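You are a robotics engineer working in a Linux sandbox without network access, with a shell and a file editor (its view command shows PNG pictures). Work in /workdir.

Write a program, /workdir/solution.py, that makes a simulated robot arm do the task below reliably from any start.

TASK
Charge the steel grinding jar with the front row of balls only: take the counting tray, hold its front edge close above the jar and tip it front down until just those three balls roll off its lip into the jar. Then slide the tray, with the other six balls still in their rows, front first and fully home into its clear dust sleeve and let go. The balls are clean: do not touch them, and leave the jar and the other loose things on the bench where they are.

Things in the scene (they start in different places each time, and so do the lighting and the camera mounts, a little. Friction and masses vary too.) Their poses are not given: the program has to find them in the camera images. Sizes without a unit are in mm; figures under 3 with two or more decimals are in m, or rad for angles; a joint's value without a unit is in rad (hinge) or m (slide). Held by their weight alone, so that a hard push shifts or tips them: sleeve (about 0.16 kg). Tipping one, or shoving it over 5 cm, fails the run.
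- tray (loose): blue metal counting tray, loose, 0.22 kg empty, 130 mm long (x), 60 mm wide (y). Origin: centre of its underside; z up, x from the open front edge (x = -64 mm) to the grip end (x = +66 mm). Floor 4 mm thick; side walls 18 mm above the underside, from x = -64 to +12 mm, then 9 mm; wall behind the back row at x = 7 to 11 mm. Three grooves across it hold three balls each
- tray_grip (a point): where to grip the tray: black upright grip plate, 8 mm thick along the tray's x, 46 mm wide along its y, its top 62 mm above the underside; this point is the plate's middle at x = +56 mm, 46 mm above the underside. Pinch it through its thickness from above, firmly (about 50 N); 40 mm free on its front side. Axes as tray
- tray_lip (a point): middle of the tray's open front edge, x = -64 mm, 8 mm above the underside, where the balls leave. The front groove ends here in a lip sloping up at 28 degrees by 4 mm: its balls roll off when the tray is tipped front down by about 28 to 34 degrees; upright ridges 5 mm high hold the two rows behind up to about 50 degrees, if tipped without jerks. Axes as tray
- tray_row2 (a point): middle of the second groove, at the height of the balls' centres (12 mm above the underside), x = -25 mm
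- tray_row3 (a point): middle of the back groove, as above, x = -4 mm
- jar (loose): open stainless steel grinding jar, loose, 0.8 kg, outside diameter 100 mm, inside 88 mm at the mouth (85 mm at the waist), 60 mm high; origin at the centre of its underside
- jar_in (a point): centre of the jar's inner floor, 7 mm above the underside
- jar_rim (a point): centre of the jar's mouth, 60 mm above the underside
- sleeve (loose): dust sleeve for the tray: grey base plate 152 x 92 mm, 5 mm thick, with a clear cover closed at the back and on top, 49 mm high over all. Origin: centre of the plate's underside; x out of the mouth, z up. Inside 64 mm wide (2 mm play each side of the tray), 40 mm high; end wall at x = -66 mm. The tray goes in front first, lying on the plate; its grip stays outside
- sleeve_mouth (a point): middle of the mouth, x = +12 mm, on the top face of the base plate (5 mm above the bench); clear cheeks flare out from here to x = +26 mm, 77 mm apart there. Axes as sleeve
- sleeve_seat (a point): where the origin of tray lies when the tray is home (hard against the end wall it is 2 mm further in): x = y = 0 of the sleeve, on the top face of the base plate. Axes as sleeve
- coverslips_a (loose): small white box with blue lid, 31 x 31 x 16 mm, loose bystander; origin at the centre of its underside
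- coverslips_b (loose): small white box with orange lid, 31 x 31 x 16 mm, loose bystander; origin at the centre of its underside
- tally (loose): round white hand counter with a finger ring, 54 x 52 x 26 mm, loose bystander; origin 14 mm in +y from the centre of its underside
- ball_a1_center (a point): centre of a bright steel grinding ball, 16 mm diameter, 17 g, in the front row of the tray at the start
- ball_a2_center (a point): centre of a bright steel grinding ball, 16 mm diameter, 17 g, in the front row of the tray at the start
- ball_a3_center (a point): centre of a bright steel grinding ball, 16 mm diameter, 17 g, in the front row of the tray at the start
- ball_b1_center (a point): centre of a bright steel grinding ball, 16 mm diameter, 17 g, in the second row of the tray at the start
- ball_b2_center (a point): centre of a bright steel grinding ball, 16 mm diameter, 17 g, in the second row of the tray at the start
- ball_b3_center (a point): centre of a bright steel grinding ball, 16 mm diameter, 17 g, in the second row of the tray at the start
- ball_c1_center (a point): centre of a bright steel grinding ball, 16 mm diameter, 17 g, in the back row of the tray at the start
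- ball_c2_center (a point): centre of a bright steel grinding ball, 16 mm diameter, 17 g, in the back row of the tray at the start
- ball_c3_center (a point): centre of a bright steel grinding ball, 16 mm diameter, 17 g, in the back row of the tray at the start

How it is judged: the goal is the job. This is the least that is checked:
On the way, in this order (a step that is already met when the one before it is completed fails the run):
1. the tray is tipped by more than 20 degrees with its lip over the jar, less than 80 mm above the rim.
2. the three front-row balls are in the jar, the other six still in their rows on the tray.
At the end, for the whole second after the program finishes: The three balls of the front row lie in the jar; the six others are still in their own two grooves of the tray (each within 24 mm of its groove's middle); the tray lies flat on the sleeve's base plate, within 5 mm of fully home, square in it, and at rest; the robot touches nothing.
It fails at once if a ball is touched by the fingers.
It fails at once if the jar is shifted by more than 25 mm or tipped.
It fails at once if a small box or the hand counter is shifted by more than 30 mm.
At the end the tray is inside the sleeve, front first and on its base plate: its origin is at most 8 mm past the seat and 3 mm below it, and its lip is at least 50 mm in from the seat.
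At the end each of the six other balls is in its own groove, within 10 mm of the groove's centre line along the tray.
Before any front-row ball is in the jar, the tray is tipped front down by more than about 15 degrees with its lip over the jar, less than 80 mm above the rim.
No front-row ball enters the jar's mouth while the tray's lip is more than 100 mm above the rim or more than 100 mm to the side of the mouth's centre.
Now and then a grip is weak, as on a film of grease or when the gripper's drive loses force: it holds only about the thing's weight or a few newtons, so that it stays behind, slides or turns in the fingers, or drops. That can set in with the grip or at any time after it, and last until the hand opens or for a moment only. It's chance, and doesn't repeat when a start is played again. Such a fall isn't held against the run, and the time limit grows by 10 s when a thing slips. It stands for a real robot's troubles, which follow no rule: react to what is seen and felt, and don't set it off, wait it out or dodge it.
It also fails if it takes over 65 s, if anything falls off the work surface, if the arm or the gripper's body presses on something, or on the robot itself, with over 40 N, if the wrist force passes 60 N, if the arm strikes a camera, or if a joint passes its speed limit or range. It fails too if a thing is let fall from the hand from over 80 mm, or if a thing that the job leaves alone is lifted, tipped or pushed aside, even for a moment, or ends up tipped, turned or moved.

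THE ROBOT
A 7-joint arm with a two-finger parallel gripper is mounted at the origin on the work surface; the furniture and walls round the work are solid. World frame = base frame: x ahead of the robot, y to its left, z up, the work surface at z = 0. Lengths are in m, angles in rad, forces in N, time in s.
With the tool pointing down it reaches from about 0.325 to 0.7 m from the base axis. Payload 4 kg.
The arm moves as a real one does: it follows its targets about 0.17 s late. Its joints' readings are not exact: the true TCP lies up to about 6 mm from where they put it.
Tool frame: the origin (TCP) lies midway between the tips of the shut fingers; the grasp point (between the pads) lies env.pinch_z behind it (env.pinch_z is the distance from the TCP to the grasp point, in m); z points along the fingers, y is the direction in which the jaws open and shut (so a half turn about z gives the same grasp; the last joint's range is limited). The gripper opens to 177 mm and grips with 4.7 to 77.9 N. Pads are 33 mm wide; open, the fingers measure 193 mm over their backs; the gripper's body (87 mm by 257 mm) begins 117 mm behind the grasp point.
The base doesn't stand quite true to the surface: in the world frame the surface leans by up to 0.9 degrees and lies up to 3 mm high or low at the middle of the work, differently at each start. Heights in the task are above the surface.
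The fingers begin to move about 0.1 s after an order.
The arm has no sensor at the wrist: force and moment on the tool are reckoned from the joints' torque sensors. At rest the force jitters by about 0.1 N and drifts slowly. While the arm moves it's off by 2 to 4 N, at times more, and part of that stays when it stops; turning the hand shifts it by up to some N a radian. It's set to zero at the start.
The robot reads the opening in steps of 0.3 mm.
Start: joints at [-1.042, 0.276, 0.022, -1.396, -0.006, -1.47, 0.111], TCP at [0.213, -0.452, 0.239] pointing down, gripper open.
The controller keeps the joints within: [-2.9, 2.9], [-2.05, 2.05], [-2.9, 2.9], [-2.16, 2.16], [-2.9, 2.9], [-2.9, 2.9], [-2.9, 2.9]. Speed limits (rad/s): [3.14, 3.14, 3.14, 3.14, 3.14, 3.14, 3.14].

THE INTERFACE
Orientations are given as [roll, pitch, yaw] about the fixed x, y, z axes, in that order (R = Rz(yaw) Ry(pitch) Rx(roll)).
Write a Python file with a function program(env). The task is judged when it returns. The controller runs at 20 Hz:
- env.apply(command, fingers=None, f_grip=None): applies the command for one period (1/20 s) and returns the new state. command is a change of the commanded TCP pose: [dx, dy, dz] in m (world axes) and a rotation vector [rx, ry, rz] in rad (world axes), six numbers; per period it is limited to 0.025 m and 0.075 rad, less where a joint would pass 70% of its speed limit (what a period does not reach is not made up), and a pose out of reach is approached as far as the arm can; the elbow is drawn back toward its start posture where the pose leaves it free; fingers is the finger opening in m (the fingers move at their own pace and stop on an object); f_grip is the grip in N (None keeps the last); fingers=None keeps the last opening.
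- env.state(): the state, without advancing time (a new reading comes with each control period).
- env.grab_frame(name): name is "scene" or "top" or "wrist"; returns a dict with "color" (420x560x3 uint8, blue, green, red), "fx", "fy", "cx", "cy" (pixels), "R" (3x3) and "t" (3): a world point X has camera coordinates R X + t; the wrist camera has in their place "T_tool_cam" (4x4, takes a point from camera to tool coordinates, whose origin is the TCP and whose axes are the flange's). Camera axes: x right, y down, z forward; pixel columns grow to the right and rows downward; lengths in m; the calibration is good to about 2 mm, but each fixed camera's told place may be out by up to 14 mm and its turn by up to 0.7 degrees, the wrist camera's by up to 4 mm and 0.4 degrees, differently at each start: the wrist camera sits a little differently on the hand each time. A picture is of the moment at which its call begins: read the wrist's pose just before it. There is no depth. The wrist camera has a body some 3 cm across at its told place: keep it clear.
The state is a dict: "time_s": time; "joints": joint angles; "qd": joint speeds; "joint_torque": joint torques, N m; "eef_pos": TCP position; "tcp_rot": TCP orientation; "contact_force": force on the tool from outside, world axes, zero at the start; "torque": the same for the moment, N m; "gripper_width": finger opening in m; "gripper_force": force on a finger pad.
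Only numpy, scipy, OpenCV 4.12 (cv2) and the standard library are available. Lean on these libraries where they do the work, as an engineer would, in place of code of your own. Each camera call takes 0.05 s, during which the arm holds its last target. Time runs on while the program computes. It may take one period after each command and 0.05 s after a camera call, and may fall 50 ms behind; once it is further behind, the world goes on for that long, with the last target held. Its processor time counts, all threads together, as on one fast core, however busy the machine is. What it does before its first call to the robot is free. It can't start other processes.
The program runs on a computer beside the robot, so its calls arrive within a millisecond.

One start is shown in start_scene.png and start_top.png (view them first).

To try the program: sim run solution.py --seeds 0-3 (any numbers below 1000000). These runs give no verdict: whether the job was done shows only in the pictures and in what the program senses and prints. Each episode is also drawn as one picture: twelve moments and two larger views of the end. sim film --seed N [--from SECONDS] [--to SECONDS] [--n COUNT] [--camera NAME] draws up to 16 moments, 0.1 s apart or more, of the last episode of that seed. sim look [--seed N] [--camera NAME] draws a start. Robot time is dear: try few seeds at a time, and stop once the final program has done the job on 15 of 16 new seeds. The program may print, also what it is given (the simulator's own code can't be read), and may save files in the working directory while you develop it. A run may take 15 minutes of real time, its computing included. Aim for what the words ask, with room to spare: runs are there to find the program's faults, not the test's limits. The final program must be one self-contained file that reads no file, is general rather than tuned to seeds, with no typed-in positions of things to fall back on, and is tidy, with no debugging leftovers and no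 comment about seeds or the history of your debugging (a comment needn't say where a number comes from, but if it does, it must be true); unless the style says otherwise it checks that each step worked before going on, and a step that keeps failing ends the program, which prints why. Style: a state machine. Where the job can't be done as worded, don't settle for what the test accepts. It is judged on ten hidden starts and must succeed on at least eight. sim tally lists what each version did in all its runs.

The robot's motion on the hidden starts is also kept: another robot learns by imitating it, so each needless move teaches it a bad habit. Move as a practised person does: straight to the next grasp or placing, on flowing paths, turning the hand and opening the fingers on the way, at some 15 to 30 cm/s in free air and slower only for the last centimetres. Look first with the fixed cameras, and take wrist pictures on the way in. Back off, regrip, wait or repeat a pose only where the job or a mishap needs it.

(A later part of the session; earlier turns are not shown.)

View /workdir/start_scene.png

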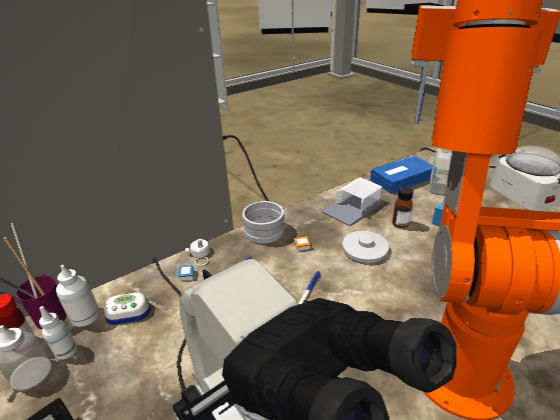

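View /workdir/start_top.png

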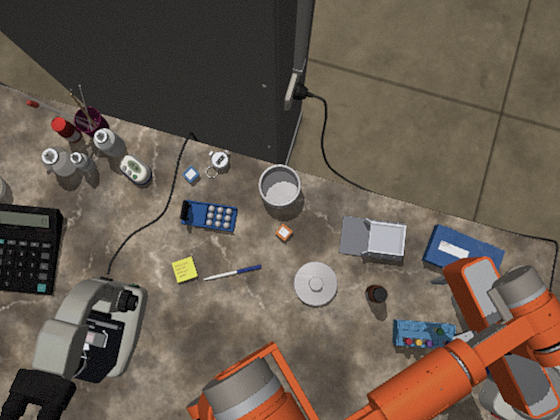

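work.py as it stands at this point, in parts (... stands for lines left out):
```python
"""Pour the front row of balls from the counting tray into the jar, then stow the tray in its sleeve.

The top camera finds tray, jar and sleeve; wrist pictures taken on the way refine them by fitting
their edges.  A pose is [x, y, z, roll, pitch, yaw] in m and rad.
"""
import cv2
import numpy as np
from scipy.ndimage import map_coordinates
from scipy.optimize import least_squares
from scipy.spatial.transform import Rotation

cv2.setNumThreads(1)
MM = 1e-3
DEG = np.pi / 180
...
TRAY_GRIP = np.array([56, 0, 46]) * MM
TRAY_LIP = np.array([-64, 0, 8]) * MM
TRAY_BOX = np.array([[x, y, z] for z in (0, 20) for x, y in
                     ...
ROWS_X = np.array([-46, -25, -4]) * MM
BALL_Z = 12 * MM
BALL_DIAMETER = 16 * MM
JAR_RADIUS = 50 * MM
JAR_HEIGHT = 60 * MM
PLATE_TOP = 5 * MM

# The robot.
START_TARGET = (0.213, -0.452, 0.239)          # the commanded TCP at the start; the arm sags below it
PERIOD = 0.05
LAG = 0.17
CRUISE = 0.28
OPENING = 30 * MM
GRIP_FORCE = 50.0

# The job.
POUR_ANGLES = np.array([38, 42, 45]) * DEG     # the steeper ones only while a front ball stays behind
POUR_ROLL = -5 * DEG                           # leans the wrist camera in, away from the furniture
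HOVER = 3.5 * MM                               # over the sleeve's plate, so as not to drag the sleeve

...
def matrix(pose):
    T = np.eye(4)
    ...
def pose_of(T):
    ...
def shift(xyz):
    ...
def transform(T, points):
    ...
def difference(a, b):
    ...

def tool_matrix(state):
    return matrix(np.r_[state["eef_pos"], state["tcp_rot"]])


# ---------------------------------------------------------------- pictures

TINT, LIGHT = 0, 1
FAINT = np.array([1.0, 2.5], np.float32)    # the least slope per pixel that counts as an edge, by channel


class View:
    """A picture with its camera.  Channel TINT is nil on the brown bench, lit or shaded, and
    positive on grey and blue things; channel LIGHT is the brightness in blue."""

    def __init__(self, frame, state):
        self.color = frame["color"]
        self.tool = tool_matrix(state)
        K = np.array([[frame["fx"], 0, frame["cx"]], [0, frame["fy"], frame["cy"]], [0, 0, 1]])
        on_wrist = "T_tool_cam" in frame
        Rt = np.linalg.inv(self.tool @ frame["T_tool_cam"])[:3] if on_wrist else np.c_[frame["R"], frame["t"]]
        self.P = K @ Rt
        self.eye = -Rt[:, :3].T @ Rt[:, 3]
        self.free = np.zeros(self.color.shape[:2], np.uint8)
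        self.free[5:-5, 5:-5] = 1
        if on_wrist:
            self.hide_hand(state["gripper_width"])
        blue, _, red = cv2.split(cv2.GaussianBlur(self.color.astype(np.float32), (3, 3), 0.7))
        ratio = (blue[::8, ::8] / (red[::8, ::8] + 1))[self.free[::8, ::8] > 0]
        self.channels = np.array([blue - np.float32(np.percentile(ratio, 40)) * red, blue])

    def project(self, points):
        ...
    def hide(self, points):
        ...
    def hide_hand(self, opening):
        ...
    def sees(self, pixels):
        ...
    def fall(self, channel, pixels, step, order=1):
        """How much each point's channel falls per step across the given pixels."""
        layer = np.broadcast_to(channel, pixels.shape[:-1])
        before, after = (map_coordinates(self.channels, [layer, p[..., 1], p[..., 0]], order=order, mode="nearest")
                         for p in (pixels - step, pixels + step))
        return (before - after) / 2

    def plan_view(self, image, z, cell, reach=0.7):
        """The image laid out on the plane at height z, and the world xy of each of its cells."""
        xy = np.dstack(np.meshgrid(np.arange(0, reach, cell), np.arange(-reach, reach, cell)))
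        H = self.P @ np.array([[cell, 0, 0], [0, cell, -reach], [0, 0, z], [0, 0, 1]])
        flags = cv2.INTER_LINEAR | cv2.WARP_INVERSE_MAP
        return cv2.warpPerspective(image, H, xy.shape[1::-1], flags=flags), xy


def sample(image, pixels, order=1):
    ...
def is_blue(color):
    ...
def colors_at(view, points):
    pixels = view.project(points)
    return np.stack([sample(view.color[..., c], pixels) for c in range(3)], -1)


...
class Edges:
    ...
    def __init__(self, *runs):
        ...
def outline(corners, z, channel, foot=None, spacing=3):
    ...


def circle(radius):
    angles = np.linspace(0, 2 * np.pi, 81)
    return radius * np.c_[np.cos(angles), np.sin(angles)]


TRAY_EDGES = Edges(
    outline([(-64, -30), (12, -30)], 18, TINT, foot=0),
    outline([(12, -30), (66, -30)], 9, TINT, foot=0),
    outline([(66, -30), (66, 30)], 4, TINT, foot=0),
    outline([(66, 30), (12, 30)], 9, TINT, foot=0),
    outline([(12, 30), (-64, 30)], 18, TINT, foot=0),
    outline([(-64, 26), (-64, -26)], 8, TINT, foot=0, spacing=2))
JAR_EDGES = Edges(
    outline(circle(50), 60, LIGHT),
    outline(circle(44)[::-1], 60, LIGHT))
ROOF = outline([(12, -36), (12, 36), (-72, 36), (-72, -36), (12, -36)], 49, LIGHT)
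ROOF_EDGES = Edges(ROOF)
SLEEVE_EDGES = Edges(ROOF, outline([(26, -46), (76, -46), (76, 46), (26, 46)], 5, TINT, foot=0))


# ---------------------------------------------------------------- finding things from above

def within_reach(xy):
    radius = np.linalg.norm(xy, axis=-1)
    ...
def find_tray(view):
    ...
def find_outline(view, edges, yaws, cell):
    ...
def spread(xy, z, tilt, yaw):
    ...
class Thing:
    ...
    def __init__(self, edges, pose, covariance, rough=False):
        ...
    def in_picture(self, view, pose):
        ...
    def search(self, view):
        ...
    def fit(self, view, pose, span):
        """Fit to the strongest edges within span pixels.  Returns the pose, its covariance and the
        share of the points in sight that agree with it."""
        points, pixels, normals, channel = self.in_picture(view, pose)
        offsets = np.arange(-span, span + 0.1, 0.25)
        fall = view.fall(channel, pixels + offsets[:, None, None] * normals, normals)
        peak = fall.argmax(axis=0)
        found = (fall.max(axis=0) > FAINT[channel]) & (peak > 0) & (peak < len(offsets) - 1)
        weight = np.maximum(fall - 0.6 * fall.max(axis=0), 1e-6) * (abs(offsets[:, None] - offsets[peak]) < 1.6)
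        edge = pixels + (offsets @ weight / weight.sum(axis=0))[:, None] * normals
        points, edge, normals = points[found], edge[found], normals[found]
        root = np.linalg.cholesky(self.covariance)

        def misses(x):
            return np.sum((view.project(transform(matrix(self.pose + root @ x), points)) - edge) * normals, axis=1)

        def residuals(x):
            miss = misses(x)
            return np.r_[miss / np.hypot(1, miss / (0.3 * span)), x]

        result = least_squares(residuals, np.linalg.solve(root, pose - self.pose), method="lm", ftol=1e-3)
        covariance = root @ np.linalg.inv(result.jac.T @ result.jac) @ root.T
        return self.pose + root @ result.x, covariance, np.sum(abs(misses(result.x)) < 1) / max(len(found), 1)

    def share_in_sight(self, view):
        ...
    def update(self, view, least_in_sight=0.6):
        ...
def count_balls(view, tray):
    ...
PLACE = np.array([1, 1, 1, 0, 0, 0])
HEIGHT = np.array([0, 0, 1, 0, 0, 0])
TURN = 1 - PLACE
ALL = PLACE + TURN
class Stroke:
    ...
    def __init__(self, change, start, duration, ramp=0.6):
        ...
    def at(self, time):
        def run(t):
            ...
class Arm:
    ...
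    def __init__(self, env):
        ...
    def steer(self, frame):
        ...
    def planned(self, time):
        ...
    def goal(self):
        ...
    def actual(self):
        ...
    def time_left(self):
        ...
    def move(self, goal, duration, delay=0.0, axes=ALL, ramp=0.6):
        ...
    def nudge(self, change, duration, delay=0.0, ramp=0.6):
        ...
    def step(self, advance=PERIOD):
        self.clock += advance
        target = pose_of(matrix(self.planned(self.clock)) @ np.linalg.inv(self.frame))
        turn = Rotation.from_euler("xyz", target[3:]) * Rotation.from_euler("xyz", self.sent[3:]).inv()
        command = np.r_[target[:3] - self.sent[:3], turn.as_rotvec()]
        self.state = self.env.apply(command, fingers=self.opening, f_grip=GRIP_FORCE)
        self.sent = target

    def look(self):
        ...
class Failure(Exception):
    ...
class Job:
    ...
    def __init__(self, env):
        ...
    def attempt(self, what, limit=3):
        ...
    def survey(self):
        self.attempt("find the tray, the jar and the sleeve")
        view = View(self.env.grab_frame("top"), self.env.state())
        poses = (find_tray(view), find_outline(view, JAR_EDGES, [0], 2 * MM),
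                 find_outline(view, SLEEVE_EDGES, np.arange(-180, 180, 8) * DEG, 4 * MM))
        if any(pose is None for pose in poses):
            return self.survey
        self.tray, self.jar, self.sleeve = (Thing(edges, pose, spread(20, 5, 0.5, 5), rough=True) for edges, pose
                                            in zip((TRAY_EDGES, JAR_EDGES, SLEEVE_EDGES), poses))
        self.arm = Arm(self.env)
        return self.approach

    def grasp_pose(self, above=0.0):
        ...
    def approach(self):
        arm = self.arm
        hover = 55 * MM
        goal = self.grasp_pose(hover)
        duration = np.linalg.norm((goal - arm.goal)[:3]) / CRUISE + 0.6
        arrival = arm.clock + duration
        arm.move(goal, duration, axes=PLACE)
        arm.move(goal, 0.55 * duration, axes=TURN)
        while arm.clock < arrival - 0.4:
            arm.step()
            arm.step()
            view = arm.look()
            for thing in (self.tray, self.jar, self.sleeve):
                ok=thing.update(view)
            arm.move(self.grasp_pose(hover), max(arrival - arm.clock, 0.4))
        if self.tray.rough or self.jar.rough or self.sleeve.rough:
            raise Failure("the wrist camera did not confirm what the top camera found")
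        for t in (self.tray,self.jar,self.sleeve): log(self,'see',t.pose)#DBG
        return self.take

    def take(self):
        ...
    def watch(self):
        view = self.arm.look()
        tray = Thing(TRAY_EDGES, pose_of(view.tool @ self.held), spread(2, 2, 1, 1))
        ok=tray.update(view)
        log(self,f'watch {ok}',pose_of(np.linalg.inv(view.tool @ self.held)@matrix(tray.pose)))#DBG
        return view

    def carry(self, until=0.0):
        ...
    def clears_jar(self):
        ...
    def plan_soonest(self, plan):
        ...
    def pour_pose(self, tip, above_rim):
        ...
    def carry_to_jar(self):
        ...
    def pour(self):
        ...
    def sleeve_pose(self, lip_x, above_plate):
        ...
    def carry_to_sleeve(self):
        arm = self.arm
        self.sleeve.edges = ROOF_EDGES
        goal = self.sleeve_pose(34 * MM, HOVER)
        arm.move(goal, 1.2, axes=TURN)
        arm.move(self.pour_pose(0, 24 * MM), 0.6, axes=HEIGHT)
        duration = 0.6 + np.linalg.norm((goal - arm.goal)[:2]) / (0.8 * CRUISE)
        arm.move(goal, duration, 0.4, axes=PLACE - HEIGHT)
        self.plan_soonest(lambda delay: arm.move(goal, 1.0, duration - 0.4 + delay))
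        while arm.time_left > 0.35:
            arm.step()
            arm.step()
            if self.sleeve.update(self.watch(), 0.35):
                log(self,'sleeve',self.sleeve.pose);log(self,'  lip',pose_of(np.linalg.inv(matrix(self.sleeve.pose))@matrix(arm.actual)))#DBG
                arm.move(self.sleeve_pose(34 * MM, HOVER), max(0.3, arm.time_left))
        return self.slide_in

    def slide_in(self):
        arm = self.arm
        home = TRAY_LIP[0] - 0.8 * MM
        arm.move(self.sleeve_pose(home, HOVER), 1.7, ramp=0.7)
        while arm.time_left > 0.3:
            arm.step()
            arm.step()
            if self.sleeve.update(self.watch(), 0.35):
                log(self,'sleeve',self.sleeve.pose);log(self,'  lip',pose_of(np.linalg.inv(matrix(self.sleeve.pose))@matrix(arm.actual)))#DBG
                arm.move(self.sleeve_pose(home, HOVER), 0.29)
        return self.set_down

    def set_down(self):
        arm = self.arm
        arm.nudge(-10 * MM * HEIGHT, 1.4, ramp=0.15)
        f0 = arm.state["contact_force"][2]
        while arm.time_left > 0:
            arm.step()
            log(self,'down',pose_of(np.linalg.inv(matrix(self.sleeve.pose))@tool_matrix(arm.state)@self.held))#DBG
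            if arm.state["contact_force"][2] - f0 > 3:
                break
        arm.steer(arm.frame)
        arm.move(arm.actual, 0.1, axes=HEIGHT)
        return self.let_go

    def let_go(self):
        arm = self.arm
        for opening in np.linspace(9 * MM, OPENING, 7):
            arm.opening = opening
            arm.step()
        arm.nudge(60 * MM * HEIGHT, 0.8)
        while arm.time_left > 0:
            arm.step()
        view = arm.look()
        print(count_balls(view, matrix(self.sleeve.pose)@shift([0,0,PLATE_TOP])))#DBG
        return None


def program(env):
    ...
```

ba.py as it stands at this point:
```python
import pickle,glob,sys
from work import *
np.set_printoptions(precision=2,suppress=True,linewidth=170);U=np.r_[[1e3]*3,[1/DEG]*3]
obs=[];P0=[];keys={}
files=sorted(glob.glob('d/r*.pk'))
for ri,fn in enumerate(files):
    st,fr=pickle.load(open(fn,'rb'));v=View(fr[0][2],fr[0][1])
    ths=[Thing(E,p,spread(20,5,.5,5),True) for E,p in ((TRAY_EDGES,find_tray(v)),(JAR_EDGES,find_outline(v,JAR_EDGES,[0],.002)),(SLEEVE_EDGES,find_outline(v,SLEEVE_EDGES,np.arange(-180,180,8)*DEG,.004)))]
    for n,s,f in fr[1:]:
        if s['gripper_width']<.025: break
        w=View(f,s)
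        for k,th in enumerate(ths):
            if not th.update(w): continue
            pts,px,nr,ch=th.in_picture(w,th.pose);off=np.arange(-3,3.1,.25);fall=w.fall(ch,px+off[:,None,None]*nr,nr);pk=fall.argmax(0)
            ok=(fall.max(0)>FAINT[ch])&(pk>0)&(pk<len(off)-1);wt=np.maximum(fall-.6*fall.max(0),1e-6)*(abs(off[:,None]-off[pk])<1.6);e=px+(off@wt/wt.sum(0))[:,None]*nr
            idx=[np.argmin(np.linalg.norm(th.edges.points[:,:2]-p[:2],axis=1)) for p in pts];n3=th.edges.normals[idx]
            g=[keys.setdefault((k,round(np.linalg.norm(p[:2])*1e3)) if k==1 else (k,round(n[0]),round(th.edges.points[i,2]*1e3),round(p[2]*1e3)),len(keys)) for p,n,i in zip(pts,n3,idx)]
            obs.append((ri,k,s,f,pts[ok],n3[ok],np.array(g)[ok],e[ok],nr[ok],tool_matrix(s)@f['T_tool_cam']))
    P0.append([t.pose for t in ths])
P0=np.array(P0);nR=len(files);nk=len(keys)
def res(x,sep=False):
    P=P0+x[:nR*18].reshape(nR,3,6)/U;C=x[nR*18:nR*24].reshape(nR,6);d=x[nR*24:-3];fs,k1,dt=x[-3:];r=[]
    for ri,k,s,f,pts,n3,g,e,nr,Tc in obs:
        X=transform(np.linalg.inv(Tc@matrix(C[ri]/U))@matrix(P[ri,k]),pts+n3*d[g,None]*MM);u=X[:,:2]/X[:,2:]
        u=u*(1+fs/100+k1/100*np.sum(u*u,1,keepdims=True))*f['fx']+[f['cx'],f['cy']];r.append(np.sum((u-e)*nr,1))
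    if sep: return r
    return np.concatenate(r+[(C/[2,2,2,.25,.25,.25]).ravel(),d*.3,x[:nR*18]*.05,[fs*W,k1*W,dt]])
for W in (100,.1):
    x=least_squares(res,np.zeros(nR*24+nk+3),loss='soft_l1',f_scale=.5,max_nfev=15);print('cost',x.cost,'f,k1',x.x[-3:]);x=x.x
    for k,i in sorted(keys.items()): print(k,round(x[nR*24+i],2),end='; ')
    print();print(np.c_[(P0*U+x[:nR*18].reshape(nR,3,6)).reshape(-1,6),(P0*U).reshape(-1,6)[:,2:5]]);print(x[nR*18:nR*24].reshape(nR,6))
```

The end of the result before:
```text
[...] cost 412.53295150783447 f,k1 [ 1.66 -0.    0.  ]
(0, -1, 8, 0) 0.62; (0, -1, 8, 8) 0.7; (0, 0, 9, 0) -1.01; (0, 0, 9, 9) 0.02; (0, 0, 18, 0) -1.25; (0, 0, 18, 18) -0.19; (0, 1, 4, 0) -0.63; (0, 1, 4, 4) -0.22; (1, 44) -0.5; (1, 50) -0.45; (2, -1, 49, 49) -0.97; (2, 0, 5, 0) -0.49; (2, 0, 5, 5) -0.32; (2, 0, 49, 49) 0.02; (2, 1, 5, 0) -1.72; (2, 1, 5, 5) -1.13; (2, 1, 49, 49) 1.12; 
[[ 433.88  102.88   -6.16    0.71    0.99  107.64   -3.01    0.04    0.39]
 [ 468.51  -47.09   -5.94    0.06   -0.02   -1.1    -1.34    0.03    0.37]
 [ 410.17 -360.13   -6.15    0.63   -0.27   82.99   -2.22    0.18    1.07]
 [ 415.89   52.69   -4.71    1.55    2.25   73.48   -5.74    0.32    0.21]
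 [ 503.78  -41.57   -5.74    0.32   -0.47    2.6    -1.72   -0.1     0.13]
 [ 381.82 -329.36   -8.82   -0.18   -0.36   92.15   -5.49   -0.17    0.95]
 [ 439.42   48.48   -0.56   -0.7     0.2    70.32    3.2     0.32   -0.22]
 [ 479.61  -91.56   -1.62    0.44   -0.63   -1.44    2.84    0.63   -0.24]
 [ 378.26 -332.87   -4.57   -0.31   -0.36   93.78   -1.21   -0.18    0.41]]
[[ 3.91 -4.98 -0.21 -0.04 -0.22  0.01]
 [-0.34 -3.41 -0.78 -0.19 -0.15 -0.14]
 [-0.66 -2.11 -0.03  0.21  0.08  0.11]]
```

```bash
cd /workdir; python3 - <<'E'
s=open('work.py').read()
def rep(a,b):
    global s
    assert a in s,a
    s=s.replace(a,b)
rep("TINT, LIGHT = 0, 1\nFAINT = np.array([1.0, 2.5], np.float32)","TINT, LIGHT, HUE = range(3)\nFAINT = np.array([1.0, 2.5, 0.03], np.float32)")
rep("* red, blue])","* red, blue,\n                                  (blue - red) / (blue + red + 10)])")
a=s.index("TRAY_EDGES =");b=s.index("JAR_EDGES =");s=s[:a]+s[a:b].replace("TINT","HUE")+s[b:]
rep("ROOF = outline([(12, -36), (12, 36), (-72, 36), (-72, -36), (12, -36)], 49, LIGHT)","ROOF = outline([(12, 36), (-70, 36), (-70, -36), (12, -36)], 49, LIGHT) + outline([(12, -36), (12, 36)], 49, LIGHT, foot=45)")
a=s.index("        offsets = np.arange(-span");b=s.index("        points, edge, normals = points[found]")
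s=s[:a]+"        edge, found = view.edges_near(channel, pixels, normals, span)\n"+s[b:]
rep("    def plan_view(",'''    def edges_near(self, channel, pixels, normals, span):
        """The strongest edge within span pixels along each normal, and whether there is one."""
        offsets = np.arange(-span, span + 0.1, 0.25)
        fall = self.fall(channel, pixels + offsets[:, None, None] * normals, normals)
        peak = fall.argmax(axis=0)
        found = (fall.max(axis=0) > FAINT[channel]) & (peak > 0) & (peak < len(offsets) - 1)
        edge = pixels + offsets[peak, None] * normals
        # The edge proper lies where the colours of its two sides are mixed half and half.
        across = np.linspace(-WIN, WIN, 9)
        for _ in range(2):
            profile = self.colors(edge + across[:, None, None] * normals)
            step = profile[0] - profile[-1]
            inside = np.sum((profile - profile[-1]) * step, axis=2) / (np.sum(step ** 2, axis=1) + 1e-3)
            edge += (trapezoid(np.clip(inside, 0, 1), across, axis=0) + across[0])[:, None] * normals
        return edge, found

    def colors(self, pixels):
        return np.stack([sample(layer, pixels) for layer in self.layers], axis=-1)

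    def plan_view(''')
rep("from scipy.ndimage","from scipy.integrate import trapezoid\nfrom scipy.ndimage")
rep("        self.tool = tool_matrix(state)\n","        self.layers = cv2.split(self.color.astype(np.float32))\n        self.tool = tool_matrix(state)\n")
rep("blue, _, red = cv2.split(cv2.GaussianBlur(self.color.astype(np.float32), (3, 3), 0.7))","blue, red = (cv2.GaussianBlur(layer, (3, 3), 0.7) for layer in self.layers[::2])")
rep("""    pixels = view.project(points)
    return np.stack([sample(view.color[..., c], pixels) for c in range(3)], -1)""","    return view.colors(view.project(points))")
rep("MM = 1e-3\n","MM = 1e-3\nWIN=1.5\n")
open('work.py','w').write(s)
s=open('ba.py').read()
a=s.index(";off=np.arange(-3");b=s.index("\n            idx=")
s=s[:a]+";e,ok=w.edges_near(ch,px,nr,3)"+s[b:]
open('ba.py','w').write(s)
E
python3 ba.py
cat > t3.py <<'E'
import pickle,glob,work
from work import *
np.set_printoptions(precision=2,suppress=True,linewidth=170);U=np.r_[[1e3]*3,[1/DEG]*3]
G=matrix(np.r_[TRAY_GRIP - [0, 0, .0115], np.pi, 0, -np.pi / 2])
for work.WIN in (.01,1,1.5,2):
  for fn in ('d/r0.49092.pk','d/r0.47988.pk'):
    st,fr=pickle.load(open(fn,'rb'));o=[]
    for n,s,f in fr[1:]:
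        if s['gripper_force']<40 or s['time_s']>10.7: continue
        w=View(f,s);T=w.tool@np.linalg.inv(G);th=Thing(TRAY_EDGES,pose_of(T),spread(5,8,.2,1));th.update(w);o.append(pose_of(np.linalg.inv(T)@matrix(th.pose))*U)
    print(work.WIN,np.mean(o,0),np.std(o,0))
E
python3 t3.py
```

```text
cost 476.89442691568746 f,k1 [-0.  0.  0.]
(0, -1, 8, 0) 0.28; (0, -1, 8, 8) 0.42; (0, 0, 9, 0) -0.43; (0, 0, 9, 9) -0.14; (0, 0, 18, 0) -0.53; (0, 0, 18, 18) -0.18; (0, 1, 4, 0) 0.08; (0, 1, 4, 4) 0.49; (1, 44) -0.43; (1, 50) -0.51; (2, -1, 49, 49) -1.14; (2, 0, 5, 0) -1.34; (2, 0, 5, 5) -1.01; (2, 0, 49, 49) -0.21; (2, 1, 5, 0) -0.68; (2, 1, 5, 5) -0.5; (2, 1, 49, 45) 1.72; (2, 1, 49, 49) 2.95; 
[[ 432.19  102.7    -1.71    1.12   -0.25  107.64   -1.04    0.2    -0.09]
 [ 466.6   -46.79   -1.71    0.12    0.1     0.14   -1.36    0.03    0.39]
 [ 409.33 -361.31    0.79   -0.24   -0.56   83.1    -2.09    0.02    0.54]
 [ 413.56   52.2    -1.49    0.09    1.05   73.44   -1.97    0.04    0.38]
 [ 501.44  -41.19   -2.66    0.38   -0.16   -0.1    -1.69   -0.03    0.1 ]
 [ 380.06 -330.05   -2.18   -0.14   -0.85   92.1    -4.11    0.05    0.36]
 [ 437.07   48.36    2.76   -0.26   -0.28   70.28    2.6     0.16    0.52]
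 [ 477.59  -90.99    2.29    0.49   -0.29    0.98    2.92    0.61   -0.22]
 [ 376.72 -333.5     2.38   -0.08   -1.08   93.71    0.52   -0.11   -0.24]]
[[ 2.66 -1.04  1.55  0.22 -0.03 -0.03]
 [-0.73 -1.06  0.88 -0.28 -0.01 -0.16]
 [-1.67 -0.11  1.18  0.1   0.29  0.13]]
cost 453.2578127941726 f,k1 [0.38 0.23 0.  ]
(0, -1, 8, 0) 0.36; (0, -1, 8, 8) 0.7; (0, 0, 9, 0) -0.34; (0, 0, 9, 9) -0.12; (0, 0, 18, 0) -0.44; (0, 0, 18, 18) -0.2; (0, 1, 4, 0) -0.12; (0, 1, 4, 4) 0.4; (1, 44) -0.48; (1, 50) -0.47; (2, -1, 49, 49) -0.48; (2, 0, 5, 0) -1.31; (2, 0, 5, 5) -1.0; (2, 0, 49, 49) -0.12; (2, 1, 5, 0) -1.01; (2, 1, 5, 5) -1.31; (2, 1, 49, 45) 1.49; (2, 1, 49, 49) 2.45; 
[[ 434.32  102.36   -1.91    1.4    -0.3   107.54   -1.04    0.2    -0.09]
 [ 468.49  -47.35   -2.41    0.27    0.42    2.47   -1.36    0.03    0.39]
 [ 410.65 -361.49   -0.92    0.04   -1.3    83.07   -2.09    0.02    0.54]
 [ 415.39   52.28    1.56    0.31    1.17   73.4    -1.97    0.04    0.38]
 [ 503.04  -41.33    0.3     0.52    0.28   -1.28   -1.69   -0.03    0.1 ]
 [ 381.44 -329.73   -0.04    0.03   -1.39   92.05   -4.11    0.05    0.36]
 [ 438.46   48.55    2.88   -0.43   -0.2    70.28    2.6     0.16    0.52]
 [ 478.83  -90.95    2.42    0.66   -0.08    2.64    2.92    0.61   -0.22]
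 [ 377.83 -332.96    1.9     0.01   -1.57   93.68    0.52   -0.11   -0.24]]
[[ 4.44 -4.89 -0.51 -0.11 -0.24  0.04]
 [-0.92 -3.36 -4.18 -0.5  -0.06 -0.1 ]
 [-1.75 -2.14 -0.91 -0.04  0.22  0.15]]
0.01 [-3.56 -1.31 -2.65  0.03 -0.01  0.24] [1.32 0.54 2.01 0.08 0.02 0.18]
0.01 [-1.45 -0.47  2.28 -0.    0.   -0.1 ] [0.51 0.41 0.97 0.01 0.01 0.15]
1 [-2.89 -1.65 -1.23  0.04 -0.01  0.26] [0.66 0.26 0.87 0.07 0.02 0.08]
1 [-1.37 -1.01  4.03 -0.04  0.01 -0.13] [0.56 0.21 0.62 0.05 0.01 0.06]
1.5 [-2.47 -1.86 -0.42  0.03 -0.01  0.3 ] [0.51 0.2  0.63 0.07 0.01 0.09]
1.5 [-2.42 -1.3   4.96 -0.05  0.01 -0.1 ] [0.91 0.18 0.58 0.05 0.01 0.07]
2 [-2.36 -1.91 -0.17  0.03 -0.01  0.32] [0.44 0.22 0.63 0.06 0.01 0.14]
2 [-2.6  -1.39  5.36 -0.05  0.01 -0.07] [0.67 0.21 0.72 0.04 0.01 0.11]
```

```bash
cd /workdir; python3 - <<'E'
s=open('work.py').read()
def rep(a,b):
    global s
    assert a in s,a
    s=s.replace(a,b)
rep("WIN=1.5\n","");rep("-WIN, WIN","-1.5, 1.5")
rep("(-70, 36), (-70, -36)","(-72, 36), (-72, -36)");rep("[(26, -46), (76, -46), (76, 46), (26, 46)]","[(26, -45.5), (73.5, -45.5), (73.5, 45.5), (26, 45.5)]")
rep("circle(50)","circle(49.5)");rep("circle(44)","circle(44.5)")
a=s.index("        turn = Rotation.from_euler(\"xyz\", target");b=s.index("\n    def look")
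s=s[:a]+'''        change = difference(target, self.sent)
        excess = max(1, np.linalg.norm(change[:3]) / 0.024, np.linalg.norm(change[3:]) / 0.07)
        target = self.sent + change / excess
        turn = Rotation.from_euler("xyz", target[3:]) * Rotation.from_euler("xyz", self.sent[3:]).inv()
        command = np.r_[target[:3] - self.sent[:3], turn.as_rotvec()]
        self.state = self.env.apply(command, fingers=self.opening, f_grip=GRIP_FORCE)
        self.sent = target
'''+s[b:]
rep("arm.move(goal, 0.55 * duration, axes=TURN)","arm.move(goal, abs(difference(goal, arm.goal)[5]) / TURN_RATE + 0.6, axes=TURN)")
rep("CRUISE = 0.28\n","CRUISE = 0.28\nTURN_RATE = 0.85\n")
rep("arm.move(goal, 1.2, axes=TURN)","arm.move(goal, 1.45, axes=TURN)")
rep("arm.move(goal, duration, 0.4, axes=PLACE - HEIGHT)","arm.move(goal, duration, 0.3, axes=PLACE - HEIGHT)")
rep("spread(20, 5, 0.5, 5)","spread(20, 5, 0.4, 5)")
rep("        log(self,f'watch {ok}',pose_of(np.linalg.inv(view.tool @ self.held)@matrix(tray.pose)))#DBG\n","        d=pose_of(np.linalg.inv(view.tool @ self.held)@matrix(tray.pose))\n        if not ok or abs(d*U).max()>1.5: log(self,f'watch {ok}',d)#DBG\n")
rep("log(self,'sleeve',self.sleeve.pose);","")
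rep("            log(self,'down',pose_of(np.linalg.inv(matrix(self.sleeve.pose))@tool_matrix(arm.state)@self.held))#DBG\n","")
rep("        arm.steer(arm.frame)\n","        log(self,'down',pose_of(np.linalg.inv(matrix(self.sleeve.pose))@tool_matrix(arm.state)@self.held));log(self,'sleeve',self.sleeve.pose)#DBG\n        arm.steer(arm.frame)\n")
rep("        print(count_balls(view, matrix(self.sleeve.pose)@shift([0,0,PLATE_TOP])))#DBG\n","")
open('work.py','w').write(s)
E
cat work.py hook.py > dev.py; sim run dev.py --seeds 3-8
```

```text
seed 3: ran (14.53 s, 0.43 s of it while the program computed)
  peaks (forces smoothed over 0.04 s; joint_speed as a share of its limit): {'wrist_N': 5.18, 'joint_speed': 0.29}
  printed:
    survey 0.0
    approach 0.4833
      2.83 see [453.   47.6  -1.6  -0.2  -0.5  85.5] F [-1.5 -2.  -1.4] g 0.0 29.9
      2.83 see [495.  -84.2  -1.2   0.4  -0.7   0.9] F [-1.5 -2.  -1.4] g 0.0 29.9
      2.83 see [ 365.3 -322.3   -4.7   -0.6   -1.3   85.7] F [-1.5 -2.  -1.4] g 0.0 29.9
    take 2.8833
      3.88 pre [452.6  47.9  -2.1  -0.3  -0.6  85.5] F [-2.5 -0.3 -2.6] g 0.0 29.9
      4.43 grip [452.4  47.7  -2.3  -0.4  -0.6  85.6] F [-3.8 -1.2 -2.6] g 50.0 7.9
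      4.43 held [-1.4 -0.8  0.2 -0.3 -0.1  0.1] F [-3.8 -1.2 -2.6] g 50.0 7.9
    [[41, 49, 49, 48], [40, 48, 49, 48], [36, 47, 49, 49]]
    [3, 3, 3]
    carry_to_jar 4.4833
    pour 5.6833
      5.93 watch True [-0.5  0.6 -2.1 -0.2 -0.1  0. ] F [-0.7  0.  -7.1] g 50.0 7.9
      6.23 watch True [-0.5  0.6 -2.1 -0.2  0.1  0.1] F [-1.5  1.9 -5.9] g 50.0 7.9
      6.53 watch True [-0.7  0.6 -2.1 -0.3  0.1  0.1] F [-1.1  1.3 -4.3] g 50.0 7.9
      6.83 watch True [-0.4  0.4 -1.6 -0.2  0.2  0.1] F [-3.   0.6 -5.8] g 50.0 7.9
    [[0, 0, 0, 0], [39, 46, 47, 47], [38, 46, 47, 47]]
    carry_to_sleeve 7.9333
      8.48 watch True [-0.5  0.4 -1.5 -0.3  0.1  0. ] F [-1.8 -2.1 -5.3] g 50.0 7.9
      8.68 watch True [-0.5  0.4 -1.7 -0.2 -0.  -0. ] F [ 0.4  2.2 -5. ] g 50.0 7.9
      9.08 watch True [-0.3  0.4 -1.6 -0.3  0.1 -0.1] F [-1.1  2.  -5.5] g 50.0 7.9
      9.48   lip [107.4 -36.3  82.8  -0.1  -0.6   0.2] F [-1.6 -0.1 -4.8] g 50.0 7.9
      9.68   lip [ 66.9 -17.2  76.8  -0.2  -0.1  -0.1] F [-1.3  0.5 -5. ] g 50.0 7.9
      9.88   lip [43.2 -5.9 57.  -0.3 -0.1 -0. ] F [-1.4 -0.7 -4.3] g 50.0 7.9
    slide_in 9.9333
      10.08   lip [35.7 -2.  33.  -0.3 -0.1 -0. ] F [-1.7  0.4 -5.5] g 50.0 7.9
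      10.28   lip [33.  -0.7 19.3 -0.2 -0.  -0.1] F [-1.6 -1.4 -5.1] g 50.0 7.9
      10.48   lip [25.9  2.1 15.   0.1 -0.1  0. ] F [-3.1  0.1 -6.1] g 50.0 7.9
      10.68 watch True [-0.3  0.4 -1.5 -0.2 -0.  -0.1] F [-1.6  0.5 -7. ] g 50.0 7.9
      10.68   lip [ 9.3  0.6 15.4 -0.1 -0.  -0.2] F [-1.6  0.5 -7. ] g 50.0 7.9
      10.88 watch True [ 1.4  0.4 -1.5 -0.  -0.1 -0.1] F [-1.8 -0.1 -5. ] g 50.0 7.9
      10.88   lip [-10.9   0.4  15.9  -0.2   0.1  -0.2] F [-1.8 -0.1 -5. ] g 50.0 7.9
      11.08 watch False [ 0.  0.  0. -0.  0.  0.] F [-0.8  0.3 -6. ] g 50.0 7.9
      11.08   lip [-30.6   0.4  16.3  -0.2   0.3  -0.2] F [-0.8  0.3 -6. ] g 50.0 7.9
      11.28 watch False [ 0.  0.  0.  0.  0. -0.] F [-1.7 -0.6 -7. ] g 50.0 7.9
      11.28   lip [-48.9   0.8  16.3  -0.2   0.3  -0.3] F [-1.7 -0.6 -7. ] g 50.0 7.9
    set_down 11.3333
      11.98 down [-0.3 -0.   5.4 -0.  -0.  -0.7] F [-2.4  0.8 -3.9] g 50.0 7.9
      11.98 sleeve [ 365.3 -321.1   -3.8   -0.1   -1.6   85.4] F [-2.4  0.8 -3.9] g 50.0 7.9
    let_go 11.9833
    Done: three balls poured, the tray is home in its sleeve.
    d/r0.46813.pk
seed 4: ran (14.43 s, 0.43 s of it while the program computed)
  peaks (forces smoothed over 0.04 s; joint_speed as a share of its limit): {'wrist_N': 4.86, 'joint_speed': 0.29}
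  printed:
    survey 0.0
    approach 0.4833
      2.83 see [412.2  48.4  -1.8   0.1  -0.1  86.3] F [ 5.8 -1.   1.2] g 0.0 29.9
      2.83 see [508.5 -81.9  -1.6  -0.   -0.   -0.1] F [ 5.8 -1.   1.2] g 0.0 29.9
      2.83 see [ 391.  -314.2   -0.8    0.5   -0.9   88.8] F [ 5.8 -1.   1.2] g 0.0 29.9
    take 2.8833
      3.88 pre [412.1  48.5  -2.1   0.1  -0.1  86.3] F [5.6 0.8 0.8] g 0.0 29.9
      4.43 grip [412.7  47.5  -2.4   0.1  -0.1  87.3] F [ 6.  -1.  -0.1] g 50.0 7.9
      4.43 held [-1.9 -1.3  0.2 -0.1 -0.1  0.2] F [ 6.  -1.  -0.1] g 50.0 7.9
    [[39, 49, 49, 47], [39, 47, 49, 46], [34, 44, 49, 47]]
    [3, 3, 3]
    carry_to_jar 4.4833
    pour 5.5333
    [[0, 0, 0, 0], [38, 46, 47, 47], [38, 46, 47, 47]]
    carry_to_sleeve 7.7833
      9.33   lip [ 98.2 -34.3  79.2  -0.2  -0.6   0.7] F [ 5.   0.3 -2.4] g 50.0 7.9
      9.53   lip [ 59.3 -14.3  70.3  -0.3  -0.2   0.4] F [ 5.1 -0.8 -0.5] g 50.0 7.9
      9.73   lip [40.8 -4.4 48.4 -0.4 -0.1  0.2] F [ 5.8 -1.6 -4. ] g 50.0 7.9
    slide_in 9.7833
      9.93   lip [35.3 -1.5 27.  -0.3 -0.1  0.2] F [ 5.8 -0.8 -2.8] g 50.0 7.9
      10.13   lip [32.6 -0.4 17.6 -0.1 -0.1  0.2] F [ 5.5 -0.2 -3.3] g 50.0 7.9
      10.33   lip [26.3  0.7 14.7  0.  -0.1  0.3] F [ 4.3  1.2 -2.9] g 50.0 7.9
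      10.53   lip [ 8.6 -0.4 15.5 -0.2 -0.   0.1] F [ 3.8  0.5 -2.1] g 50.0 7.9
      10.73 watch True [ 1.6 -0.   0.   0.  -0.3  0.3] F [ 4.2  0.6 -3.7] g 50.0 7.9
      10.73   lip [-10.9  -0.5  15.6  -0.2   0.    0.2] F [ 4.2  0.6 -3.7] g 50.0 7.9
      10.93 watch False [-0. -0.  0. -0.  0. -0.] F [ 4.2  1.5 -3.7] g 50.0 7.9
      10.93   lip [-31.9   0.3  16.3  -0.3   0.3   0.1] F [ 4.2  1.5 -3.7] g 50.0 7.9
      11.13 watch False [-0.  0.  0. -0.  0. -0.] F [ 4.4  1.1 -3. ] g 50.0 7.9
      11.13   lip [-48.8  -0.3  16.4  -0.2   0.2   0.1] F [ 4.4  1.1 -3. ] g 50.0 7.9
    set_down 11.1833
      11.88 down [-1.6 -0.2  5.2 -0.  -0.  -0.3] F [4.4 1.4 0.1] g 50.0 7.9
      11.88 sleeve [ 390.5 -312.4    0.6    1.1   -1.    88.4] F [4.4 1.4 0.1] g 50.0 7.9
    let_go 11.8833
    Done: three balls poured, the tray is home in its sleeve.
    d/r0.48840.pk
seed 5: ran (15.23 s, 0.43 s of it while the program computed)
  peaks (forces smoothed over 0.04 s; joint_speed as a share of its limit): {'wrist_N': 5.28, 'joint_speed': 0.28}
  printed:
    survey 0.0
    approach 0.4833
      3.03 see [427.6  99.   -1.5   0.2  -0.4  78.9] F [-0.3 -3.7 -0.1] g 0.0 29.9
      3.03 see [510.2 -77.8  -3.    0.4  -0.4   0.8] F [-0.3 -3.7 -0.1] g 0.0 29.9
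      3.03 see [ 385.5 -328.2   -7.1   -0.    -1.3   93.3] F [-0.3 -3.7 -0.1] g 0.0 29.9
    take 3.0833
      4.08 pre [426.9  99.5  -2.    0.1  -0.5  78.9] F [-0.4 -3.9  0.4] g 0.0 29.9
      4.63 grip [426.4  96.7  -2.1   0.   -0.5  78.8] F [-1.2 -3.6  0.1] g 50.0 7.9
      4.63 held [-2.4 -0.1  0.2 -0.2 -0.1  0.1] F [-1.2 -3.6  0.1] g 50.0 7.9
    [[45, 48, 46, 35], [39, 45, 49, 46], [28, 41, 49, 49]]
    [3, 3, 3]
    carry_to_jar 4.6833
    pour 5.8833
    [[0, 0, 0, 0], [41, 46, 47, 45], [39, 46, 47, 46]]
    carry_to_sleeve 8.1333
      9.68   lip [111.8 -49.2  84.3  -0.2  -0.7   0.2] F [ 0.5 -2.  -2.7] g 50.0 7.9
      9.88   lip [ 71.7 -23.9  79.5  -0.2  -0.2   0. ] F [-1.  -2.5 -3.7] g 50.0 7.9
      10.08   lip [45.4 -6.9 62.2 -0.4 -0.2 -0.2] F [ 0.2 -3.8 -3.8] g 50.0 7.9
      10.28   lip [35.8 -0.7 37.1 -0.3 -0.2 -0.2] F [ 0.4 -4.2 -4.3] g 50.0 7.9
    slide_in 10.3333
      10.48   lip [34.   0.4 20.6 -0.2 -0.1 -0.2] F [ 0.1 -2.4 -4.3] g 50.0 7.9
      10.68   lip [33.   0.3 16.  -0.1 -0.1 -0.1] F [ 0.2 -1.8 -3.6] g 50.0 7.9
      10.88   lip [25.1  1.6 14.9  0.  -0.  -0.2] F [-0.5 -2.4 -2.5] g 50.0 7.9
      11.08   lip [ 9.1  0.5 15.6 -0.1 -0.  -0.2] F [ 0.4 -2.2 -3.4] g 50.0 7.9
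      11.28   lip [-10.4   0.5  15.7  -0.1   0.   -0.2] F [ 0.3 -2.2 -4.1] g 50.0 7.9
      11.48 watch False [ 0.  0.  0. -0.  0. -0.] F [-0.2 -1.7 -4.1] g 50.0 7.9
      11.48   lip [-30.6   0.2  16.5  -0.3   0.4  -0.1] F [-0.2 -1.7 -4.1] g 50.0 7.9
      11.68 watch False [ 0.  0. -0.  0.  0.  0.] F [-0.4 -2.5 -3.2] g 50.0 7.9
      11.68   lip [-49.2   0.3  16.9  -0.4   0.5  -0.1] F [-0.4 -2.5 -3.2] g 50.0 7.9
    set_down 11.7333
      12.68 down [-1.8 -1.3  3.5 -0.2  0.  -0.3] F [-2.6 -3.1  0.7] g 50.0 7.9
      12.68 sleeve [ 386.3 -325.1   -5.     0.7   -1.7   92.9] F [-2.6 -3.1  0.7] g 50.0 7.9
    let_go 12.6833
    Done: three balls poured, the tray is home in its sleeve.
    d/r0.47801.pk
seed 6: ran (14.63 s, 0.43 s of it while the program computed)
  peaks (forces smoothed over 0.04 s; joint_speed as a share of its limit): {'wrist_N': 4.95, 'joint_speed': 0.3}
  printed:
    survey 0.0
    approach 0.4833
      3.03 see [432.3  52.5   5.1   0.3  -0.1  84.6] F [-4.8 -0.4 -0.1] g 0.0 29.9
      3.03 see [475.9 -67.    4.4   0.1   0.1  -0.1] F [-4.8 -0.4 -0.1] g 0.0 29.9
      3.03 see [ 389.6 -306.4    3.8    0.5   -1.2   93. ] F [-4.8 -0.4 -0.1] g 0.0 29.9
    take 3.0833
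      4.08 pre [432.2  52.7   4.8   0.3  -0.1  84.6] F [-5.2 -0.  -0.6] g 0.0 29.9
      4.63 grip [433.2  51.6   4.6   0.2  -0.1  85.2] F [-5.3 -0.7 -2.5] g 50.0 7.9
      4.63 held [-2.1 -1.5  0.5 -0.1  0.1  0.3] F [-5.3 -0.7 -2.5] g 50.0 7.9
    [[39, 46, 49, 48], [39, 46, 49, 47], [39, 46, 49, 47]]
    [3, 3, 3]
    carry_to_jar 4.6833
      4.93 watch True [-0.9  0.4 -2.   0.  -0.1 -0.1] F [-5.6 -1.2 -5.3] g 50.0 7.9
      5.23 watch True [-0.9  0.5 -2.  -0.1 -0.2 -0.1] F [-6.1 -1.7 -6. ] g 50.0 7.9
      5.53 watch True [-1.   0.5 -2.1 -0.2 -0.3 -0.1] F [-6.9 -0.2 -2.6] g 50.0 7.9
      5.83 watch True [-1.   0.5 -2.1  0.  -0.2 -0.1] F [-6.5 -0.  -3.6] g 50.0 7.9
    pour 5.8833
      6.13 watch True [-1.   0.5 -2.2  0.1 -0.1 -0.1] F [-4.8  1.1 -3.4] g 50.0 7.9
      6.43 watch True [-0.8  0.5 -1.8  0.1  0.1 -0. ] F [-5.6  1.  -4.2] g 50.0 7.9
      6.73 watch True [-0.8  0.4 -1.8  0.   0.1 -0.1] F [-3.9  0.9 -4.6] g 50.0 7.9
      7.03 watch True [-0.8  0.4 -1.8 -0.1  0.1 -0.1] F [-6.   1.8 -3.4] g 50.0 7.9
      7.33 watch True [-1.   0.4 -1.7  0.   0.1 -0.1] F [-5.5  1.2 -1.1] g 50.0 7.9
      7.63 watch True [-0.8  0.4 -1.7 -0.1  0.1 -0.1] F [-3.7 -0.7 -0.6] g 50.0 7.9
      7.93 watch True [-1.   0.4 -1.8  0.1  0.1 -0.1] F [-4.1  0.2 -0.5] g 50.0 7.9
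      8.08 watch True [-0.9  0.3 -1.6  0.1  0.  -0.1] F [-4.8  0.2 -0.4] g 50.0 7.9
    [[0, 0, 0, 0], [41, 46, 47, 45], [41, 47, 47, 47]]
    carry_to_sleeve 8.1333
      8.28 watch True [-1.   0.4 -1.7  0.1  0.  -0.1] F [-4.9 -0.1 -0.5] g 50.0 7.9
      8.48 watch True [-0.8  0.3 -1.6  0.1  0.1 -0.1] F [-5.3  1.  -0.5] g 50.0 7.9
      8.68 watch True [-1.1  0.4 -1.8  0.2 -0.1 -0.1] F [-5.2  1.  -0.3] g 50.0 7.9
      8.88 watch True [-1.   0.4 -2.   0.1 -0.1 -0.1] F [-5.   1.7 -0.6] g 50.0 7.9
      9.08 watch True [-1.   0.4 -2.   0.1 -0.1 -0.1] F [-3.6  0.6 -1.6] g 50.0 7.9
      9.28 watch True [-0.9  0.4 -1.9  0.  -0.1 -0.1] F [-4.2 -1.5 -2.7] g 50.0 7.9
      9.48 watch True [-0.9  0.3 -1.9  0.  -0.1 -0.1] F [-5.1 -1.9 -3.5] g 50.0 7.9
      9.68 watch True [-0.8  0.3 -1.8 -0.  -0.1  0. ] F [-5.6  0.8 -2. ] g 50.0 7.9
      9.68   lip [ 95.6 -27.8  79.4  -0.1  -0.7   0.4] F [-5.6  0.8 -2. ] g 50.0 7.9
      9.88 watch True [-1.   0.5 -2.2 -0.1 -0.1  0. ] F [-6.6 -1.4 -2.5] g 50.0 7.9
      9.88   lip [ 57.5 -11.3  69.3  -0.4  -0.2   0.1] F [-6.6 -1.4 -2.5] g 50.0 7.9
      10.08 watch True [-0.8  0.4 -2.  -0.1 -0.   0. ] F [-6.1  2.3 -1.7] g 50.0 7.9
      10.08   lip [40.9 -4.  45.6 -0.3 -0.2  0.3] F [-6.1  2.3 -1.7] g 50.0 7.9
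    slide_in 10.1333
      10.28   lip [36.  -1.6 25.2 -0.2 -0.1  0.2] F [-5.9 -0.6 -2.2] g 50.0 7.9
      10.48 watch True [-0.5  0.3 -1.6  0.1  0.2  0.1] F [-6.3 -0.3 -1.4] g 50.0 7.9
      10.48   lip [33.  -0.6 17.2 -0.1 -0.1  0.2] F [-6.3 -0.3 -1.4] g 50.0 7.9
      10.68 watch True [-0.5  0.3 -1.7  0.   0.1  0.1] F [-9.3  0.8 -1.6] g 50.0 7.9
      10.68   lip [26.   1.3 14.7  0.1 -0.1  0.2] F [-9.3  0.8 -1.6] g 50.0 7.9
      10.88 watch True [-0.5  0.3 -1.6 -0.   0.1  0. ] F [-7.4  0.7 -2.8] g 50.0 7.9
      10.88   lip [ 8.8 -1.3 15.6 -0.2  0.   0.1] F [-7.4  0.7 -2.8] g 50.0 7.9
      11.08 watch True [ 0.8  0.3 -1.8 -0.  -0.3 -0.1] F [-7.1 -1.7 -3.1] g 50.0 7.9
      11.08   lip [-11.7   0.8  15.7  -0.1   0.1  -0. ] F [-7.1 -1.7 -3.1] g 50.0 7.9
      11.28 watch False [ 0.  0.  0.  0. -0. -0.] F [-5.4 -0.8 -2.4] g 50.0 7.9
      11.28   lip [-31.2   0.7  16.2  -0.2   0.3   0.1] F [-5.4 -0.8 -2.4] g 50.0 7.9
      11.48 watch False [ 0.  0.  0. -0.  0.  0.] F [-5.5 -0.7 -2.3] g 50.0 7.9
      11.48   lip [-48.9  -0.4  16.5  -0.2   0.3   0.1] F [-5.5 -0.7 -2.3] g 50.0 7.9
    set_down 11.5333
      12.08 down [-0.8  0.6  5.9  0.  -0.1 -0.1] F [-6.4 -0.2  0.8] g 50.0 7.9
      12.08 sleeve [ 389.7 -305.1    5.3    1.    -1.4   92.7] F [-6.4 -0.2  0.8] g 50.0 7.9
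    let_go 12.0833
    Done: three balls poured, the tray is home in its sleeve.
    d/r0.46112.pk
seed 7: ran (15.32 s, 0.42 s of it while the program computed)
  peaks (forces smoothed over 0.04 s; joint_speed as a share of its limit): {'wrist_N': 4.9, 'joint_speed': 0.3}
  printed:
    survey 0.0
    approach 0.4667
      2.82 see [418.7  38.3   1.    0.1  -0.2  84.9] F [-1.2  1.6  0.9] g 0.0 29.9
      2.82 see [492.  -51.7   1.8   0.4  -0.5  -0.5] F [-1.2  1.6  0.9] g 0.0 29.9
      2.82 see [ 374.3 -361.4   -3.4   -0.2   -1.4   83.3] F [-1.2  1.6  0.9] g 0.0 29.9
    take 2.8667
      3.87 pre [418.9  38.4   0.7   0.   -0.3  84.9] F [-3.   0.9 -1.7] g 0.0 29.9
      4.42 grip [418.9  36.9   0.7  -0.   -0.3  85. ] F [-3.3  1.  -2.4] g 49.9 7.9
      4.42 held [-1.  -1.3  0.5 -0.2 -0.1  0.4] F [-3.3  1.  -2.4] g 49.9 7.9
    [[41, 48, 49, 47], [42, 48, 49, 47], [29, 44, 49, 49]]
    [3, 3, 3]
    carry_to_jar 4.4667
    pour 5.7167
    [[0, 0, 0, 0], [41, 46, 47, 45], [41, 46, 47, 47]]
    carry_to_sleeve 7.9667
      9.92   lip [ 79.1 -14.2  83.6  -0.4   0.    0.1] F [-1.2  1.2 -1.3] g 50.0 7.9
      10.12   lip [48.  -5.1 65.6 -0.4 -0.   0. ] F [-2.4  2.3 -2.4] g 50.0 7.9
      10.32   lip [35.3 -1.4 40.  -0.4 -0.1  0. ] F [-2.  1. -4.] g 50.0 7.9
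    slide_in 10.3667
      10.52   lip [32.9  0.2 21.9 -0.3 -0.  -0.2] F [-2.2  2.9 -3.8] g 50.0 7.9
      10.72   lip [32.3  0.  16.5 -0.2  0.  -0.1] F [-1.9  2.  -3.3] g 50.0 7.9
      10.92   lip [25.   3.1 14.4  0.1 -0.1 -0.3] F [-1.3  3.5 -3.1] g 50.0 7.9
      11.12   lip [ 8.5  0.3 15.2 -0.2  0.  -0.3] F [-0.9  2.7 -3.8] g 50.0 7.9
      11.32 watch True [ 1.8 -0.2  0.5  0.   0.1  0. ] F [ 0.2  2.7 -3.2] g 50.0 7.9
      11.32   lip [-10.7   0.1  15.5  -0.1   0.1  -0.3] F [ 0.2  2.7 -3.2] g 50.0 7.9
      11.52 watch False [ 0.  0.  0. -0.  0. -0.] F [ 1.3  0.6 -4.3] g 50.0 7.9
      11.52   lip [-30.8   0.6  16.2  -0.2   0.3  -0.2] F [ 1.3  0.6 -4.3] g 50.0 7.9
      11.72 watch False [ 0. -0.  0.  0.  0. -0.] F [ 0.2 -0.9 -2.9] g 50.0 7.9
      11.72   lip [-48.9   0.7  16.3  -0.2   0.3  -0.3] F [ 0.2 -0.9 -2.9] g 50.0 7.9
    set_down 11.7667
      12.77 down [-2.  -0.8  2.8 -0.1  0.1 -0.3] F [-0.3  2.4  0.3] g 50.0 7.9
      12.77 sleeve [ 374.3 -359.    -1.4    0.5   -1.7   82.9] F [-0.3  2.4  0.3] g 50.0 7.9
    let_go 12.7667
    Done: three balls poured, the tray is home in its sleeve.
    d/r0.46608.pk
seed 8: ran (15.02 s, 0.42 s of it while the program computed)
  peaks (forces smoothed over 0.04 s; joint_speed as a share of its limit): {'wrist_N': 5.29, 'joint_speed': 0.31}
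  printed:
    survey 0.0
    approach 0.475
      3.02 see [420.2 105.6  -2.7   0.    0.2 101. ] F [ 7.3 -0.  -1.6] g 0.0 29.9
      3.02 see [469.5 -90.9  -0.2  -0.3  -0.    0.5] F [ 7.3 -0.  -1.6] g 0.0 29.9
      3.02 see [ 380.  -334.8    0.6    0.1   -0.1   92.2] F [ 7.3 -0.  -1.6] g 0.0 29.9
    take 3.075
      4.08 pre [419.  104.8  -2.3   0.    0.3 101. ] F [ 7.4  1.8 -0.6] g 0.0 29.9
      4.62 grip [419.2 104.2  -2.3   0.    0.3 101. ] F [ 7.4  2.2 -1.5] g 50.0 7.9
      4.62 held [-0.9  0.5  1.2 -0.1  0.1 -0.1] F [ 7.4  2.2 -1.5] g 50.0 7.9
    [[38, 48, 49, 49], [37, 48, 49, 49], [37, 47, 49, 49]]
    [3, 3, 3]
    carry_to_jar 4.675
    pour 5.875
    [[0, 0, 0, 0], [43, 47, 47, 47], [42, 46, 47, 47]]
    carry_to_sleeve 8.125
      9.68   lip [100.2 -30.4  79.3  -0.   -0.8   0.3] F [ 6.8  3.5 -3.7] g 50.0 7.9
      9.88   lip [ 60.7 -13.2  70.4  -0.3  -0.3   0.1] F [ 6.7  1.9 -3. ] g 50.0 7.9
      10.07   lip [41.4 -5.  47.7 -0.3 -0.2  0.2] F [ 4.2  1.1 -3. ] g 50.0 7.9
    slide_in 10.125
      10.28   lip [35.5 -1.7 26.8 -0.2 -0.1  0.2] F [ 6.1  1.2 -2.9] g 50.0 7.9
      10.47   lip [32.6 -0.3 17.6 -0.1 -0.1  0.1] F [ 6.6  1.  -3.6] g 50.0 7.9
      10.68   lip [26.6  1.1 14.6  0.1 -0.1  0.3] F [ 5.9  2.  -2.7] g 50.0 7.9
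      10.88   lip [ 9.2 -0.5 15.6 -0.1  0.   0.1] F [ 8.   1.  -4.8] g 50.0 7.9
      11.07 watch True [ 1.9  0.1 -0.1 -0.  -0.1 -0.1] F [ 6.7  1.5 -3.6] g 50.0 7.9
      11.07   lip [-11.2   1.3  15.6  -0.   -0.   -0.1] F [ 6.7  1.5 -3.6] g 50.0 7.9
      11.28 watch False [ 0.  0.  0. -0.  0. -0.] F [ 6.1  4.2 -5.2] g 50.0 7.9
      11.28   lip [-30.6   0.7  16.   -0.1   0.1   0. ] F [ 6.1  4.2 -5.2] g 50.0 7.9
      11.47 watch False [ 0.  0.  0. -0.  0. -0.] F [ 6.6  2.7 -6.2] g 50.0 7.9
      11.47   lip [-49.2   0.3  17.   -0.3   0.4   0.1] F [ 6.6  2.7 -6.2] g 50.0 7.9
    set_down 11.525
      12.47 down [-1.4 -1.1  3.  -0.1 -0.  -0.2] F [ 6.6  0.4 -2.9] g 50.0 7.9
      12.47 sleeve [ 379.7 -334.1    2.     0.6   -0.5   91.8] F [ 6.6  0.4 -2.9] g 50.0 7.9
    let_go 12.475
    Done: three balls poured, the tray is home in its sleeve.
    d/r0.48354.pk
seed 3 drawn, picture: /workdir/pics/film_13_3.png
seed 4 drawn, picture: /workdir/pics/film_13_4.png
seed 5 drawn, picture: /workdir/pics/film_13_5.png
seed 6 drawn, picture: /workdir/pics/film_13_6.png
seed 7 drawn, picture: /workdir/pics/film_13_7.png
seed 8 drawn, picture: /workdir/pics/film_13_8.png
6 run
```

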